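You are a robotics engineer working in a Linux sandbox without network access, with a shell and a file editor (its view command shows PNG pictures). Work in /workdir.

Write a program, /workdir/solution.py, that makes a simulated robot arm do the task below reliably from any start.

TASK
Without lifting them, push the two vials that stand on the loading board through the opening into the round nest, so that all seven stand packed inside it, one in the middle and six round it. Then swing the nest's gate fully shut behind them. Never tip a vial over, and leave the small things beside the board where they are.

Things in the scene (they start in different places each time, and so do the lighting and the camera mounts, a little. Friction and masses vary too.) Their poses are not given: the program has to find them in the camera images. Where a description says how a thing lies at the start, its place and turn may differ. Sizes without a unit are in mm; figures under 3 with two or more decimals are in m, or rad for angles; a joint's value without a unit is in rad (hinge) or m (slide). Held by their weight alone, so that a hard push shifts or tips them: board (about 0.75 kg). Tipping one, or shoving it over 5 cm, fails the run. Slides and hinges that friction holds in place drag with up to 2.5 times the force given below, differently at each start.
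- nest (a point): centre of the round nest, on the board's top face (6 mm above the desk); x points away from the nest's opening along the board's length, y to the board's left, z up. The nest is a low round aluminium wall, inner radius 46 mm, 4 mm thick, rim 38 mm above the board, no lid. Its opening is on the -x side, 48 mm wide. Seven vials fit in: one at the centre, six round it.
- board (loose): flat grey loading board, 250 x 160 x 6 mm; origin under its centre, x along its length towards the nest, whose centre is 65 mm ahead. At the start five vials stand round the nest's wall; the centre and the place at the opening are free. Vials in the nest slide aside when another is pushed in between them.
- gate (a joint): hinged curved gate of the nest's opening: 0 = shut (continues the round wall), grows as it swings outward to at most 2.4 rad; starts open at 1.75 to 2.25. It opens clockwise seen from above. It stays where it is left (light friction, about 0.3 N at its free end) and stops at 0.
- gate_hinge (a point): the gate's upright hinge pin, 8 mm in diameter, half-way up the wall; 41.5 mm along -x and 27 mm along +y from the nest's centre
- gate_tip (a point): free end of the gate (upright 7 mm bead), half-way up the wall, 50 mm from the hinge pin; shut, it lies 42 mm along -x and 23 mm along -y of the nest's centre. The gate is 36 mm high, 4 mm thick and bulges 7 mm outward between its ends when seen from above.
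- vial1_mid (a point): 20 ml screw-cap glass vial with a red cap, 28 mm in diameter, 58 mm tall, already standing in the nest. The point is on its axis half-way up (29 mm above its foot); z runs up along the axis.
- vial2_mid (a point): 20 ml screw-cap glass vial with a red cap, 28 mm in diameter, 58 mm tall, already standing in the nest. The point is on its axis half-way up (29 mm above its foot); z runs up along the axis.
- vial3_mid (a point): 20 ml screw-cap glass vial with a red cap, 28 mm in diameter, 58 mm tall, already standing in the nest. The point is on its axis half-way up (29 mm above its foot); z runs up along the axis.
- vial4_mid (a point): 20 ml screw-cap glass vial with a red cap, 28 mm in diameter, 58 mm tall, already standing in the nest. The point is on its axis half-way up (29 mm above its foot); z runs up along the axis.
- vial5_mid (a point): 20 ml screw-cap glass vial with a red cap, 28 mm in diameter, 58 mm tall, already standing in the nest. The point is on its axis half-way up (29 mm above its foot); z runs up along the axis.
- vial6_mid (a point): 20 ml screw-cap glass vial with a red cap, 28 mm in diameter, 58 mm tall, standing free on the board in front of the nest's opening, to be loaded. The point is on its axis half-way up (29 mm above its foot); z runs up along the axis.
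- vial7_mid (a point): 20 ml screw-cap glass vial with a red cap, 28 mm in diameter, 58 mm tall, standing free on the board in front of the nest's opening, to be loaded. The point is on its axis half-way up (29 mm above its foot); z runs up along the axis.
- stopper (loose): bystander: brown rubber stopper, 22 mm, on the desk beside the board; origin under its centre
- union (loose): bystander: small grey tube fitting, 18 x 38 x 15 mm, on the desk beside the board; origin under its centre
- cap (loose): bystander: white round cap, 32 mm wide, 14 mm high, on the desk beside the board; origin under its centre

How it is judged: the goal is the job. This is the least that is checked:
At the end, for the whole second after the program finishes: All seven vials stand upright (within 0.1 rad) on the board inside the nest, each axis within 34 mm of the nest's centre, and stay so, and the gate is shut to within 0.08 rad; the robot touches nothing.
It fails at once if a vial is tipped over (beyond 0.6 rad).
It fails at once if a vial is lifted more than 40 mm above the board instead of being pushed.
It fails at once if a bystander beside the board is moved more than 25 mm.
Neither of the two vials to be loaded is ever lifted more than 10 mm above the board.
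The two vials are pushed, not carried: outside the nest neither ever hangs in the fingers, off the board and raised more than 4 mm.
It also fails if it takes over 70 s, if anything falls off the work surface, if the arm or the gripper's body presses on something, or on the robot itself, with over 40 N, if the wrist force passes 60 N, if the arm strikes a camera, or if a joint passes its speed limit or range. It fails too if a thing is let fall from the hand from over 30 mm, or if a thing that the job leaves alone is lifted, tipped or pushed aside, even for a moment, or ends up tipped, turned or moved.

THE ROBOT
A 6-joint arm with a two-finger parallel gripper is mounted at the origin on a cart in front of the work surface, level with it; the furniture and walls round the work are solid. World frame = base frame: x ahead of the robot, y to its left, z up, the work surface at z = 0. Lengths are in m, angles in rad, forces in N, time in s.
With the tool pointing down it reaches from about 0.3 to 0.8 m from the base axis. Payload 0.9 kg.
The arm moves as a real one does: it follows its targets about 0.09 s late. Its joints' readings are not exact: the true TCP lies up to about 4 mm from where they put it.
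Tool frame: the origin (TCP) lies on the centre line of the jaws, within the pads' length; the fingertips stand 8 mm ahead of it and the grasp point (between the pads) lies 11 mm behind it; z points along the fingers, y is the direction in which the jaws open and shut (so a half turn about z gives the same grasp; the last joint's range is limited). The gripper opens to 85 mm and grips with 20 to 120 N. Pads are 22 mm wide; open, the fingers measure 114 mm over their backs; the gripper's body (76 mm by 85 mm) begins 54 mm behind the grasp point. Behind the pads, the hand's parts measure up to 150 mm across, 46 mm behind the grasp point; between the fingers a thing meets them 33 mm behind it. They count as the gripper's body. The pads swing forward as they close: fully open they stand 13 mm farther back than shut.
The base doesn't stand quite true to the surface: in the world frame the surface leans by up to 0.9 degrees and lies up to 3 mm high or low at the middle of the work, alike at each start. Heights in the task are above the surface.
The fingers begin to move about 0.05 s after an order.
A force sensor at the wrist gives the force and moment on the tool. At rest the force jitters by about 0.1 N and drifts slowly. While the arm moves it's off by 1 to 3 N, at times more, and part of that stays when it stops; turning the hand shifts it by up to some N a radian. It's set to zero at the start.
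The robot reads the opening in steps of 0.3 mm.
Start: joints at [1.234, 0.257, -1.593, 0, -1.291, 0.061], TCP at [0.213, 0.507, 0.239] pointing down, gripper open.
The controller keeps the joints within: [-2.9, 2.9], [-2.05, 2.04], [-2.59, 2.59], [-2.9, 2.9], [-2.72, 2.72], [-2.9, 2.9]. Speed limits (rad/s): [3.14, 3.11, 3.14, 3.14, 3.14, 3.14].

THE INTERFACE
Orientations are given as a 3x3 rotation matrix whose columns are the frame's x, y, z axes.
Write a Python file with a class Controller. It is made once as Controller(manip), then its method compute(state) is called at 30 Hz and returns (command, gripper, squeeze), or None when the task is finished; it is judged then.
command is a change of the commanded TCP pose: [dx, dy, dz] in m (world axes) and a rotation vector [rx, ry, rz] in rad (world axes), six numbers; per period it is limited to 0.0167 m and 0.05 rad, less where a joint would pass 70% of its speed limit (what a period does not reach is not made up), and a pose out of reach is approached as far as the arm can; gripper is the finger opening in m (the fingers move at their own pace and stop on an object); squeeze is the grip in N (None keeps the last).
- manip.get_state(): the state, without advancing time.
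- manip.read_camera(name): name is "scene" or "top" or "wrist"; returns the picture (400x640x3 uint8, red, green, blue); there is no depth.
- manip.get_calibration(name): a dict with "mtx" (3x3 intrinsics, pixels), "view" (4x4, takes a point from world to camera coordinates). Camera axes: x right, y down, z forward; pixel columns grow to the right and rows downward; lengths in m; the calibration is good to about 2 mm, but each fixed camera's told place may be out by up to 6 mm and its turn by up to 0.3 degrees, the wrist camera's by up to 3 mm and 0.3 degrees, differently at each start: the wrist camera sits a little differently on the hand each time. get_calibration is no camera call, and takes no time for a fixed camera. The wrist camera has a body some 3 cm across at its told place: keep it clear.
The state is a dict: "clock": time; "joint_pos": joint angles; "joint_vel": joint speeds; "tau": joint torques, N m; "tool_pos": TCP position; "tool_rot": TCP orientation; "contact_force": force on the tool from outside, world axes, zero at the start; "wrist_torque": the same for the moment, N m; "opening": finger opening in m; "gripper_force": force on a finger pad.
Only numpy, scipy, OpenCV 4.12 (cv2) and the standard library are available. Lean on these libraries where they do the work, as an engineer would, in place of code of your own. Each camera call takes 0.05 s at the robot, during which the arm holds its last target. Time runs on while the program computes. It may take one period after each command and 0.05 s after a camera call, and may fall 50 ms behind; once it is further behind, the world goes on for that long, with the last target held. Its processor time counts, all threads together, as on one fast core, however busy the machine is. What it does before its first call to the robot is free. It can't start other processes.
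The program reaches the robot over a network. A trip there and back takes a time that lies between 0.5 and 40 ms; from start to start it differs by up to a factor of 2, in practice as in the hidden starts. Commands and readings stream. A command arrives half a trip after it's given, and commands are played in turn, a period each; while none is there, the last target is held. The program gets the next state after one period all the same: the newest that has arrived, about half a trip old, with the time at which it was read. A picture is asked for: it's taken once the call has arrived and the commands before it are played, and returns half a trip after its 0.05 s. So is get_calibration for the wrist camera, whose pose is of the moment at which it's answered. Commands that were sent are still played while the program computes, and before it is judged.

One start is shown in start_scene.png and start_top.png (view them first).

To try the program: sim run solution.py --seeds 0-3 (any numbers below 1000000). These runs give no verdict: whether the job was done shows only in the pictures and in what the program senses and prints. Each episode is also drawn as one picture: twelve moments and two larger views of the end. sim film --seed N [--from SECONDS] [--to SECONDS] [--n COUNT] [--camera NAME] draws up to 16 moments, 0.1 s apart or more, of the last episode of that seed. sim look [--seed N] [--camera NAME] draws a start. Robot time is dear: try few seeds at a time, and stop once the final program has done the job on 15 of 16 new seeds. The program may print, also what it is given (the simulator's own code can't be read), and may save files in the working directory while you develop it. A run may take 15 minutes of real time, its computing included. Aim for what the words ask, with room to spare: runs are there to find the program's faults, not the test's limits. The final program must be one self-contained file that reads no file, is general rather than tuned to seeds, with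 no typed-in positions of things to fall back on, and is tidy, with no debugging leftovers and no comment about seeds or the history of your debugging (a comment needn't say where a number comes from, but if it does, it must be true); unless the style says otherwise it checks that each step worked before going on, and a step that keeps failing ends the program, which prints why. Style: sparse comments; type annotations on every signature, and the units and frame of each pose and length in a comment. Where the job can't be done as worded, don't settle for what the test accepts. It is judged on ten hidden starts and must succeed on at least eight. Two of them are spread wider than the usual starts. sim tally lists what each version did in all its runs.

View /workdir/start_scene.png

View /workdir/start_top.png

```bash
cd /workdir; ls -la; sim --help; nproc; python3 -c "import cv2,scipy,numpy;print(cv2.__version__,scipy.__version__,numpy.__version__)"
```

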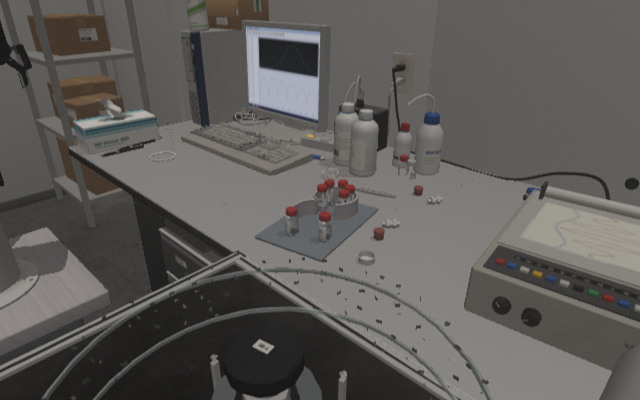

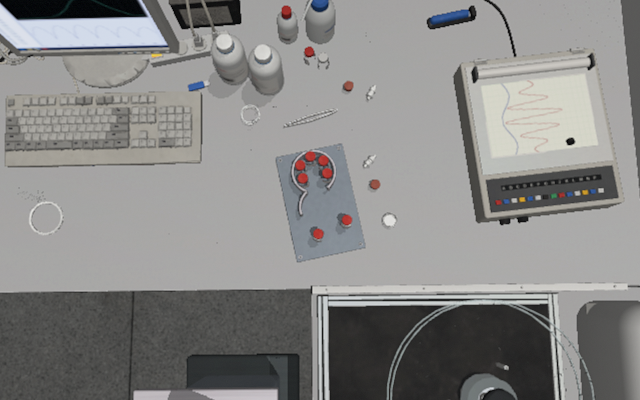

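```text
total 660
drwxr-xr-x  3 agent agent   4096 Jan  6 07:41 .
drwxr-xr-x 23 root  root    4096 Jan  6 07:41 ..
drwxr-xr-x  2 agent agent   4096 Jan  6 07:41 pics
-rw-r--r--  1 agent agent 355522 Jan  1  1970 start_scene.png
-rw-r--r--  1 agent agent 304844 Jan  1  1970 start_top.png
usage: sim [-h] {run,look,film,tally} ...

positional arguments:
  {run,look,film,tally}

options:
  -h, --help            show this help message and exit
4
4.12.0 1.16.1 2.3.5
```

```bash
cd /workdir; for c in run look film tally; do sim $c --help; done; ls pics; for s in 1 2 3 4 5 6; do sim look --seed $s --camera top; done; sim look --seed 1 --camera wrist
```

```text
usage: sim run [-h] [--seeds SEEDS] [--film] program

positional arguments:
  program

options:
  -h, --help     show this help message and exit
  --seeds SEEDS
  --film
usage: sim look [-h] [--seed SEED] [--camera CAMERA]

options:
  -h, --help       show this help message and exit
  --seed SEED
  --camera CAMERA
usage: sim film [-h] [--seed SEED] [--from START] [--to STOP] [--n N]
                [--camera CAMERA]

options:
  -h, --help       show this help message and exit
  --seed SEED
  --from START
  --to STOP
  --n N
  --camera CAMERA
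usage: sim tally [-h] [program]

positional arguments:
  program

options:
  -h, --help  show this help message and exit
picture: /workdir/pics/look_1.png
picture: /workdir/pics/look_2.png
picture: /workdir/pics/look_3.png
picture: /workdir/pics/look_4.png
picture: /workdir/pics/look_5.png
picture: /workdir/pics/look_6.png
picture: /workdir/pics/look_7.png
```

```bash
cd /workdir; python3 -c "
import cv2,numpy as np
I=[cv2.imread(f'pics/look_{i}.png') for i in range(1,7)]
print(I[0].shape)
cv2.imwrite('m.png',np.vstack([np.hstack(I[i:i+2]) for i in (0,2,4)]))"
```

View /workdir/m.png

View /workdir/pics/look_7.png

```text
(400, 640, 3)
```

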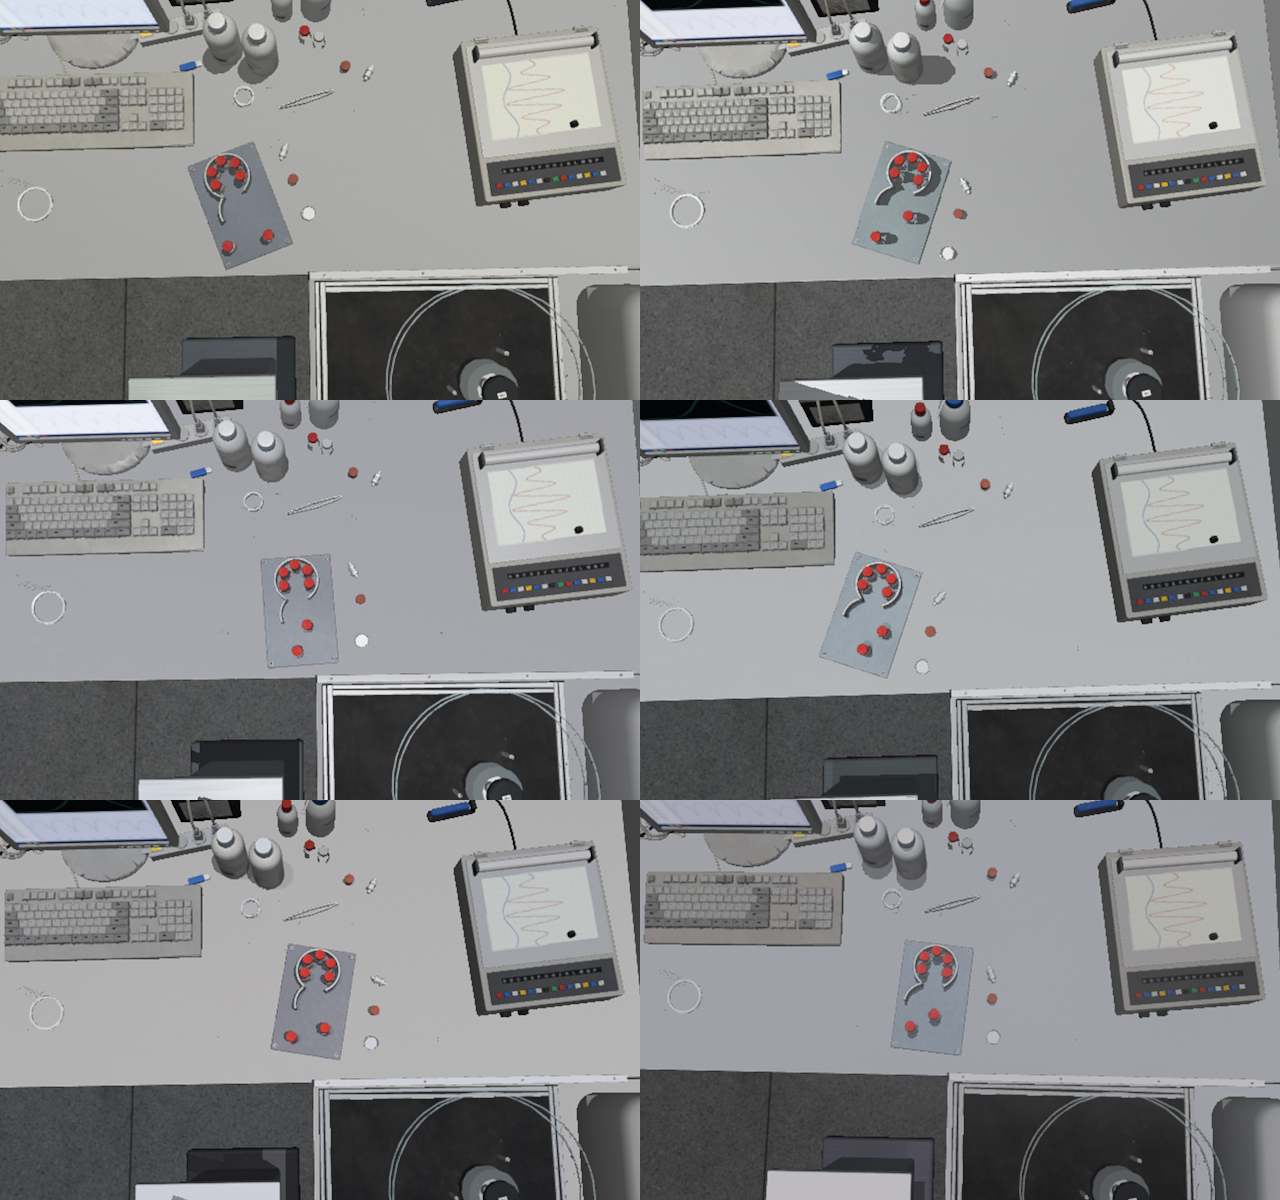

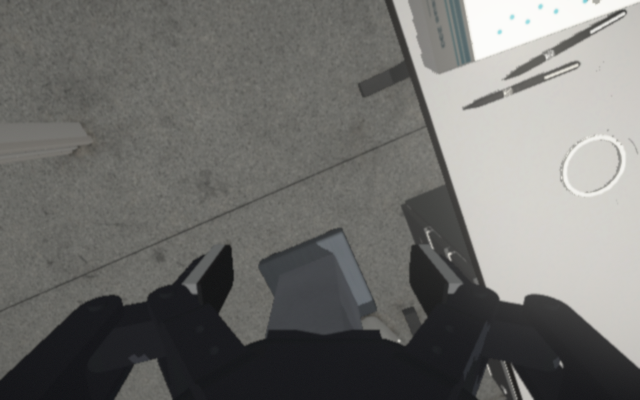

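```bash
cd /workdir; mkdir -p d; cat > probe0.py <<'E'
import numpy as np, cv2
np.set_printoptions(precision=4,suppress=True)
class Controller:
    def __init__(s,m):
        s.m=m
        st=m.get_state(); print(st)
        for n in ('top','scene','wrist'):
            c=m.get_calibration(n); print(n,c['mtx'],np.linalg.inv(c['view']),sep='\n')
        T=np.eye(4);T[:3,:3]=st['tool_rot'];T[:3,3]=st['tool_pos']
        print(np.linalg.inv(T)@np.linalg.inv(c['view']))
        im=m.read_camera('top'); c=m.get_calibration('top')
        np.savez('d/top0.npz',im=im,K=c['mtx'],V=c['view'])
        r=im.astype(int); mask=((r[...,0]>1.9*r[...,1])&(r[...,0]>80)).astype(np.uint8)
        n,l,stt,ce=cv2.connectedComponentsWithStats(mask)
        P=np.linalg.inv(c['view'])
        for i in range(1,n):
            d=P[:3,:3]@np.linalg.solve(c['mtx'],[*ce[i],1]);print(stt[i],P[:3,3]+d*(0.064-P[2,3])/d[2])
    def compute(s,st): return None
E
sim run probe0.py --seeds 1
```

```text
seed 1: ran (1.39 s)
  peaks (forces smoothed over 0.04 s; joint_speed as a share of its limit): {'wrist_N': 0.02, 'joint_speed': 0.0}
  printed:
    {'clock': 0.0, 'joint_pos': array([ 1.2336,  0.2577, -1.594 ,  0.0001, -1.2911,  0.0606]), 'joint_vel': array([-0.0003,  0.0002, -0.0007, -0.0002,  0.0007,  0.0013]), 'tau': array([ -0.0461, -26.2734,  12.881 ,  -0.6256,   0.0401,   0.043 ]), 'tool_pos': array([0.2129, 0.5068, 0.2387]), 'tool_rot': array([[ 0.3874,  0.9219, -0.0004],
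           [ 0.9219, -0.3874, -0.001 ],
           [-0.0011,  0.    , -1.    ]]), 'contact_force': array([0., 0., 0.]), 'wrist_torque': array([0.0142, 0.0095, 0.0053]), 'gripper_force': 0.0, 'opening': 0.08533}
    top
    [[604.2019   0.     322.0547]
     [  0.     604.2019 198.9669]
     [  0.       0.       1.    ]]
    [[-0.0192 -0.993   0.1168  0.3712]
     [-0.9998  0.0189 -0.0037 -0.2572]
     [ 0.0015 -0.1169 -0.9931  1.3504]
     [ 0.      0.      0.      1.    ]]
    scene
    [[433.1321   0.     313.4667]
     [  0.     433.1321 199.9102]
     [  0.       0.       1.    ]]
    [[ 0.6956 -0.322   0.6422 -0.0082]
     [-0.7184 -0.3015  0.6269 -0.8114]
     [-0.0082 -0.8974 -0.441   0.4422]
     [ 0.      0.      0.      1.    ]]
    wrist
    [[293.6144   0.     317.626 ]
     [  0.     293.6144 196.9794]
     [  0.       0.       1.    ]]
    [[ 0.9221 -0.3738 -0.0998  0.2355]
     [-0.3869 -0.89   -0.2412  0.5692]
     [ 0.0014  0.261  -0.9653  0.3742]
     [ 0.      0.      0.      1.    ]]
    [[ 0.0006 -0.9656 -0.2599  0.0661]
     [ 1.      0.0002  0.0015 -0.0034]
     [-0.0014 -0.2599  0.9656 -0.1355]
     [ 0.      0.      0.      1.    ]]
    [300  26   9   9  70] [ 0.9003 -0.2293  0.064 ]
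    [27 28  5  1  5] [0.9163 0.38   0.064 ]
    [216 156  10  10  82] [ 0.6108 -0.0443  0.064 ]
    [230 157  10  11  89] [ 0.6063 -0.0742  0.064 ]
    [207 166  10  11  86] [ 0.5866 -0.0247  0.064 ]
    [235 170  10  11  86] [ 0.5783 -0.0855  0.064 ]
    [560 175   7   5  26] [ 0.5594 -0.7812  0.064 ]
    [210 179  11  11  89] [ 0.5589 -0.0328  0.064 ]
    [496 183   6   5  27] [ 0.5451 -0.6423  0.064 ]
    [263 230  11  10  85] [ 0.4486 -0.1449  0.064 ]
    [223 241  10  11  86] [ 0.426  -0.0588  0.064 ]
1 run
```

```bash
cd /workdir; cat > probe1.py <<'E'
import numpy as np, cv2, pickle
from scipy.spatial.transform import Rotation as Ro
np.set_printoptions(precision=4,suppress=True)
def rot(yaw,lean=0):
    return Ro.from_euler('z',yaw).as_matrix()@Ro.from_euler('y',-lean).as_matrix()@np.diag([1.,-1,-1])
class Controller:
    def __init__(s,m):
        s.m=m; s.g=s.run(); s.op=0.016; s.log=[]
    def compute(s,st):
        s.st=st
        c=next(s.g,None)
        return None if c is None else (c,s.op,20.)
    def move(s,p,R,v=0.25):
        p0=s.st['tool_pos'];R0=s.st['tool_rot']
        d=np.r_[p-p0,Ro.from_matrix(R@R0.T).as_rotvec()]
        n=int(30*1.5*max(np.linalg.norm(d[:3])/v,np.linalg.norm(d[3:])/1.2,0.2))+1
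        u=np.linspace(0,1,n+1);u=u*u*(3-2*u)
        for k in np.diff(u): yield d*k
        for k in range(10): yield np.zeros(6)
        print('%.2f'%s.st['clock'],'err',(s.st['tool_pos']-p)*1e3,Ro.from_matrix(s.st['tool_rot']@R.T).as_rotvec(),s.st['contact_force'],s.st['opening'],s.st['joint_pos'])
    def snap(s,n='wrist'):
        im=s.m.read_camera(n);c=s.m.get_calibration(n);st=s.m.get_state()
        T=np.eye(4);T[:3,:3]=st['tool_rot'];T[:3,3]=st['tool_pos']
        if n=='wrist':print((np.linalg.inv(T)@np.linalg.inv(c['view']))[:3,3])
        s.log.append(dict(n=n,im=im,K=c['mtx'],V=c['view'],T=T,op=st['opening']))
        return im,c
    def run(s):
        im,c=s.snap('top')
        r=im.astype(int); mask=((r[...,0]>2.2*r[...,1])&(r[...,0]>80)).astype(np.uint8)
        n,l,stt,ce=cv2.connectedComponentsWithStats(mask)
        P=np.linalg.inv(c['view']);L=[]
        for i in range(1,n):
            d=P[:3,:3]@np.linalg.solve(c['mtx'],[*ce[i],1]);q=P[:3,3]+d*(0.064-P[2,3])/d[2]
            if stt[i,4]>55 and q[0]<.75:L.append(q)
        L=np.array(L);c=(L.max(0)+L.min(0))/2;c[2]=0
        for dp,yaw,lean in [((0,0,.16),0,0),((0,0,.11),0,.26),((0,0,.11),1.2,.26),((0,0,.11),-1.2,.26),((0.05,0,.09),0,0),((-.05,0,.09),0,.26)]:
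            yield from s.move(c+dp,rot(yaw,lean)); s.snap()
        q=L[L[:,0].argmin()].copy();q[0]-=.04;q[2]=.09
        yield from s.move(q,rot(0,0));q[2]=.03
        yield from s.move(q,rot(0,0),.1);s.snap();s.snap('scene')
        s.op=0
        yield from s.move(q,rot(0,0),.1);s.snap();s.snap('scene')
        q[2]=.12
        yield from s.move(q,rot(0,0),.1)
        # show the hand to the scene camera
        q=np.array([.30,-.42,.27])
        yield from s.move(np.array([.4,-.2,.27]),rot(0))
        yield from s.move(q,rot(.9));s.snap('scene')
        s.op=.016
        yield from s.move(q,rot(.9));s.snap('scene')
        yield from s.move(q,rot(.9-1.57));s.snap('scene')
        pickle.dump(s.log,open('d/p1.pkl','wb'))
E
sim run probe1.py --seeds 1; python3 -c "
import pickle,cv2,numpy as np
L=pickle.load(open('d/p1.pkl','rb'))
I=[l['im'][...,::-1] for l in L if l['n']=='wrist']
cv2.imwrite('m.png',np.vstack([np.hstack(I[i:i+2]) for i in (0,2,4,6)]))
I=[l['im'][...,::-1] for l in L if l['n']=='scene'];I.append(I[0])
cv2.imwrite('m2.png',np.vstack([np.hstack(I[i:i+2]) for i in (0,2,4)]))"
```

View /workdir/m.png

View /workdir/m2.png

```text
seed 1: ran (26.29 s)
  peaks (forces smoothed over 0.04 s; joint_speed as a share of its limit): {'wrist_N': 1.96, 'joint_speed': 0.56}
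  printed:
    4.42 err [0.2921 0.2604 0.5167] [-0.0001 -0.0018  0.0002] [-1.5326  0.1168 -0.1885] 0.0161 [-0.0978  0.2699 -1.7603  0.0001 -1.1096 -0.098 ]
    [ 0.0661 -0.0034 -0.1355]
    5.18 err [ 0.9429 -0.1708 -0.1707] [-0.0004  0.0022  0.0003] [-1.3971  0.3956  0.2521] 0.0161 [-0.1151  0.1877 -2.0106  0.0457 -0.6876 -0.147 ]
    [ 0.0661 -0.0034 -0.1355]
    7.11 err [-1.2204  0.2823  0.5677] [ 0.0015 -0.0014 -0.0009] [ 0.2181  0.1882 -0.0887] 0.0161 [-0.2493  0.3201 -1.8151  0.3112 -0.9957 -1.6174]
    [ 0.0661 -0.0034 -0.1355]
    10.53 err [-0.016  -0.2594 -0.342 ] [ 0.0014 -0.0015 -0.0003] [-1.8847  1.6765  0.0022] 0.0161 [ 0.0358  0.2725 -1.9412 -0.3227 -0.8656  1.4389]
    [ 0.0661 -0.0034 -0.1355]
    12.48 err [ 0.0592  0.6381 -0.3461] [-0.0012  0.0003  0.0026] [-1.5549  0.1736  0.4337] 0.0161 [-0.088   0.4629 -1.673  -0.0014 -1.0059 -0.0898]
    [ 0.0661 -0.0034 -0.1355]
    13.53 err [ 1.2644 -0.7352  1.3424] [ 0.001  -0.002  -0.0014] [-1.3252  0.1617 -0.0823] 0.0161 [-0.1319  0.1101 -2.1515  0.0596 -0.6211 -0.1742]
    [ 0.0661 -0.0034 -0.1355]
    14.49 err [-1.1038 -0.1469 -1.5727] [ 0.0012  0.0015 -0.0022] [-1.535   0.1799 -0.1433] 0.0161 [-0.0673  0.0712 -2.1797  0.0014 -0.8923 -0.066 ]
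    15.72 err [-0.2769  0.4227  0.2807] [-0.0009  0.0006  0.0022] [-1.2737 -0.1298 -0.0652] 0.0161 [-0.0641  0.1922 -2.2126 -0.0014 -0.7373 -0.0653]
    [ 0.0661 -0.0034 -0.1355]
    16.55 err [0.0229 0.404  0.2797] [-0.001  -0.0004  0.0022] [-1.5066  0.0592 -0.069 ] 0.0 [-0.0641  0.1922 -2.2126 -0.0014 -0.7363 -0.0653]
    [ 0.0661 -0.0034 -0.1355]
    18.41 err [ 0.146  -0.4166  0.0384] [ 0.0009 -0.0003 -0.0022] [-1.1049 -0.3575  0.1845] 0.0 [-0.0677  0.0173 -2.1511  0.0011 -0.9729 -0.0661]
    20.01 err [-0.1468 -0.0295  0.1529] [ 0.0009 -0.0008 -0.0012] [-1.2597 -0.0626 -0.2366] 0.0 [-0.3901 -0.0089 -1.8204  0.0012 -1.3297 -0.3892]
    21.81 err [ 0.3461  0.4027 -0.6591] [-0.0002  0.0001  0.0016] [ 0.0403 -0.0097  0.1811] 0.0 [-0.8848  0.158  -1.6441 -0.0002 -1.3394 -1.7864]
    22.54 err [-0.1621 -0.3745  0.238 ] [-0.0007  0.      0.0001] [-0.0654  0.1242  0.2595] 0.0161 [-0.8864  0.158  -1.6422 -0.0005 -1.341  -1.7864]
    24.92 err [-0.2524 -0.3038  0.2386] [-0.0004  0.0003 -0.0013] [-1.7273  0.9337  0.1406] 0.0161 [-0.8865  0.158  -1.6422 -0.0005 -1.3413 -0.2151]
seed 1 drawn, picture: /workdir/pics/film_2_1.png
1 run
```

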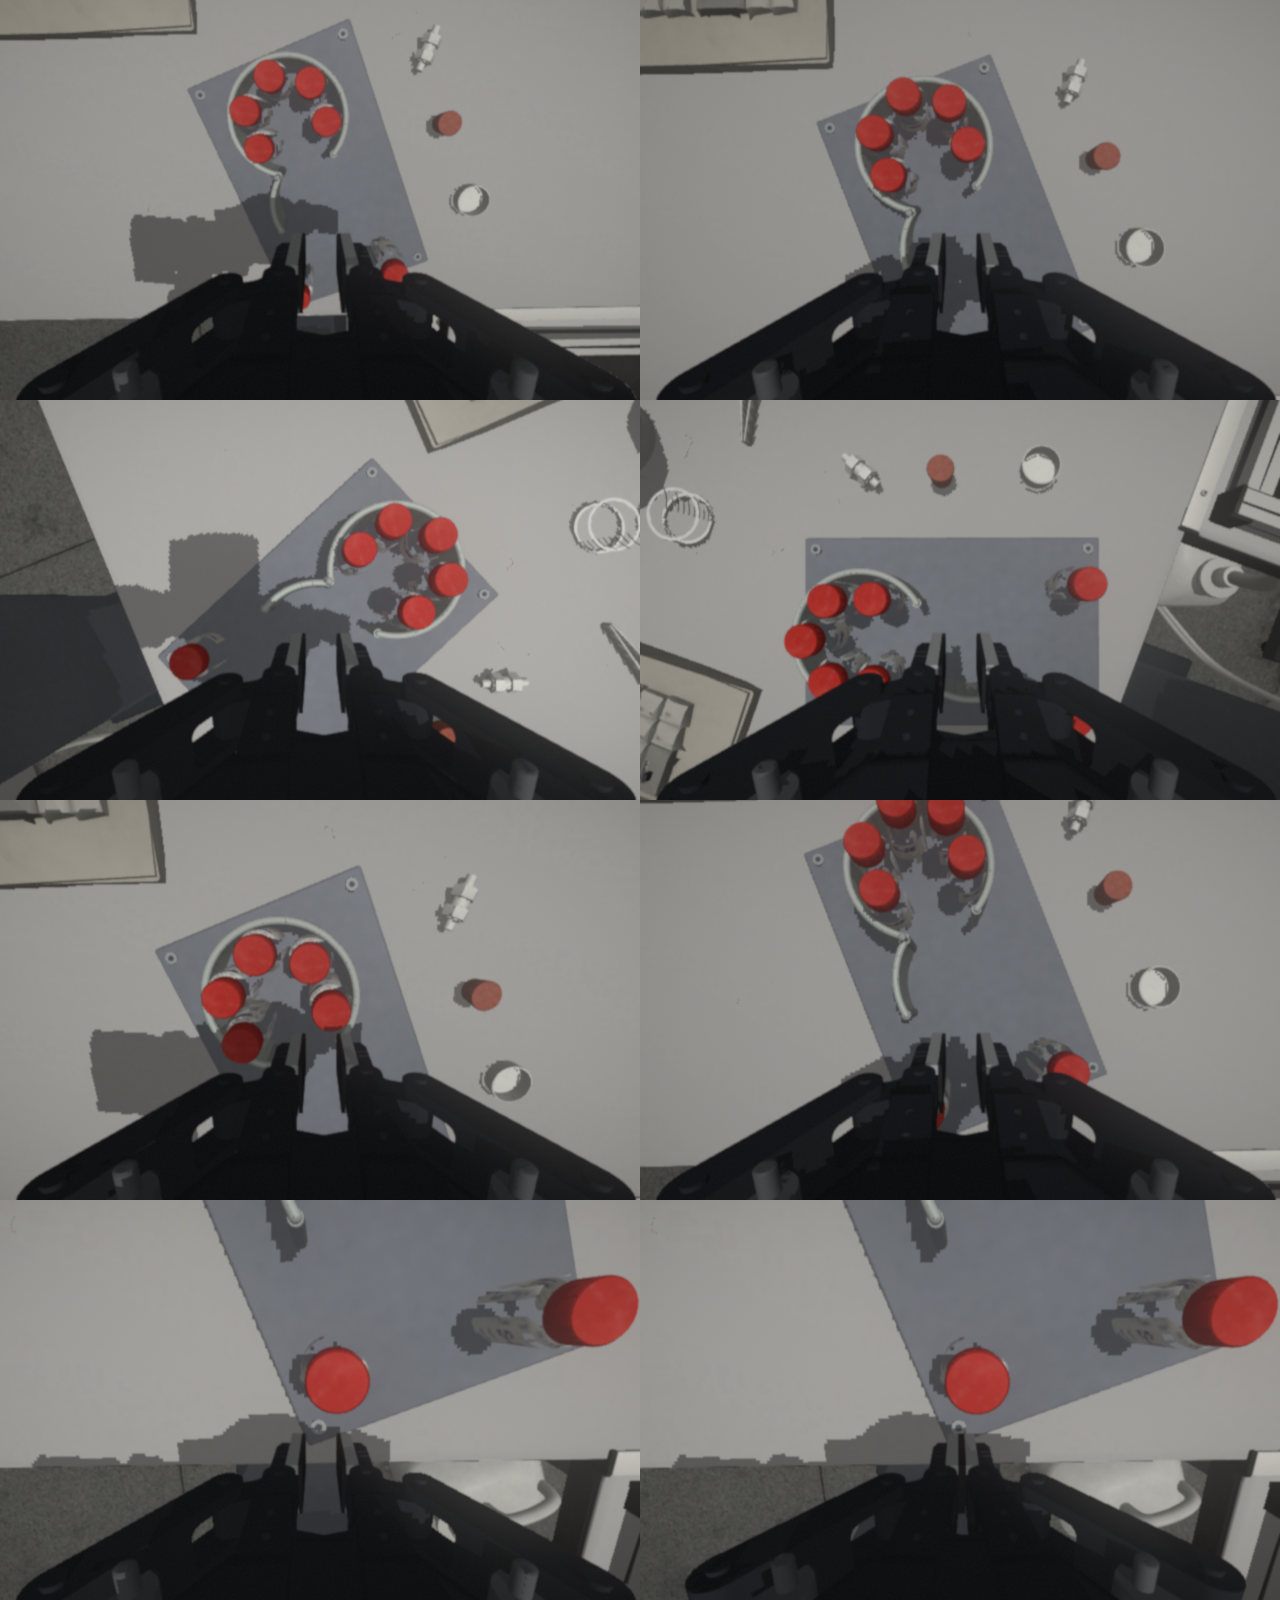

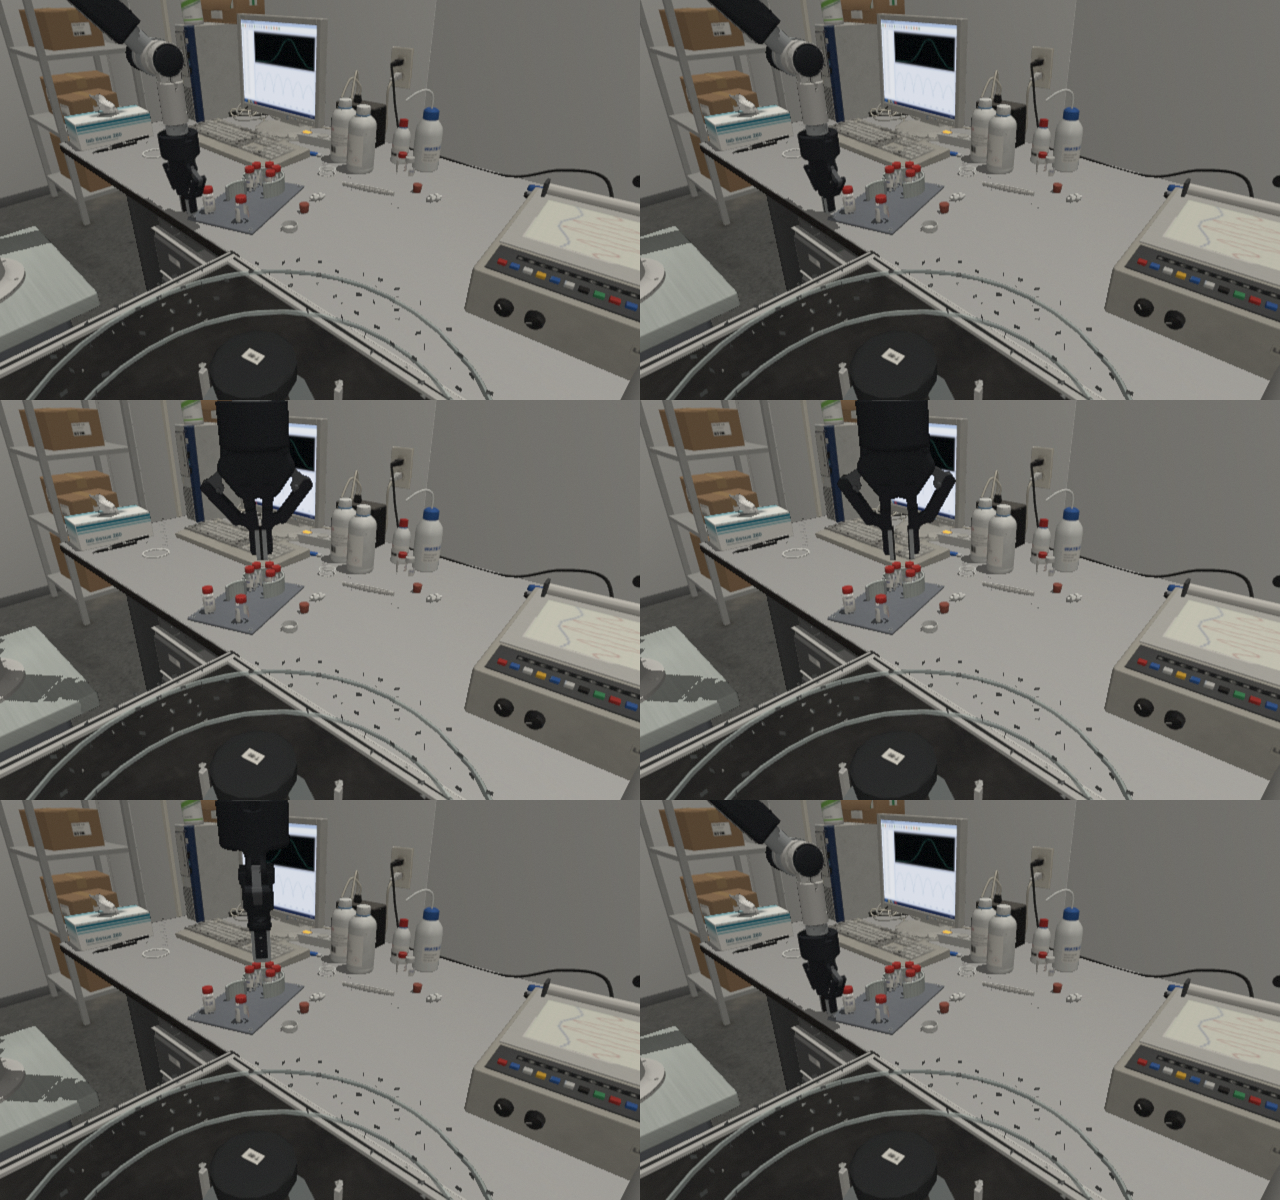

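```bash
cd /workdir; python3 -c "
import pickle,cv2,numpy as np
L=pickle.load(open('d/p1.pkl','rb'))
S=[l for l in L if l['n']=='scene'][2:]
out=[]
for l,ax in zip(S,(1,1,0)):
  # rectify on the tool plane, 5px/mm
  a,b=np.meshgrid(np.arange(-80,80,.25),np.arange(-120,20,.25))
  P=np.zeros(a.shape+(4,));P[...,ax]=a/1e3;P[...,2]=b/1e3;P[...,3]=1
  q=(P@(l['V']@l['T']).T)[...,:3]@l['K'].T
  o=cv2.remap(l['im'][...,::-1].copy(),(q[...,0]/q[...,2]).astype('f4'),(q[...,1]/q[...,2]).astype('f4'),cv2.INTER_CUBIC)
  o=(255*(o/255)**.55).astype('u1')
  for k in range(0,640,40): o[:,k]=o[:,k]*.7+(0,70,0)
  for k in range(0,560,40): o[k]=o[k]*.7+(0,70,0)
  out.append(o)
cv2.imwrite('m.png',np.hstack(out))
"
for s in $(seq 10 33); do sim look --seed $s --camera top; done | awk '{print $2}' > looks.txt
python3 -c "
import cv2,numpy as np
I=[cv2.resize(cv2.imread(f.strip())[120:290,200:400],None,fx=1.6,fy=1.6,interpolation=cv2.INTER_CUBIC) for f in open('looks.txt')]
cv2.imwrite('m2.png',np.vstack([np.hstack(I[i:i+6]) for i in (0,6,12,18)]))"
```

View /workdir/m.png

View /workdir/m2.png

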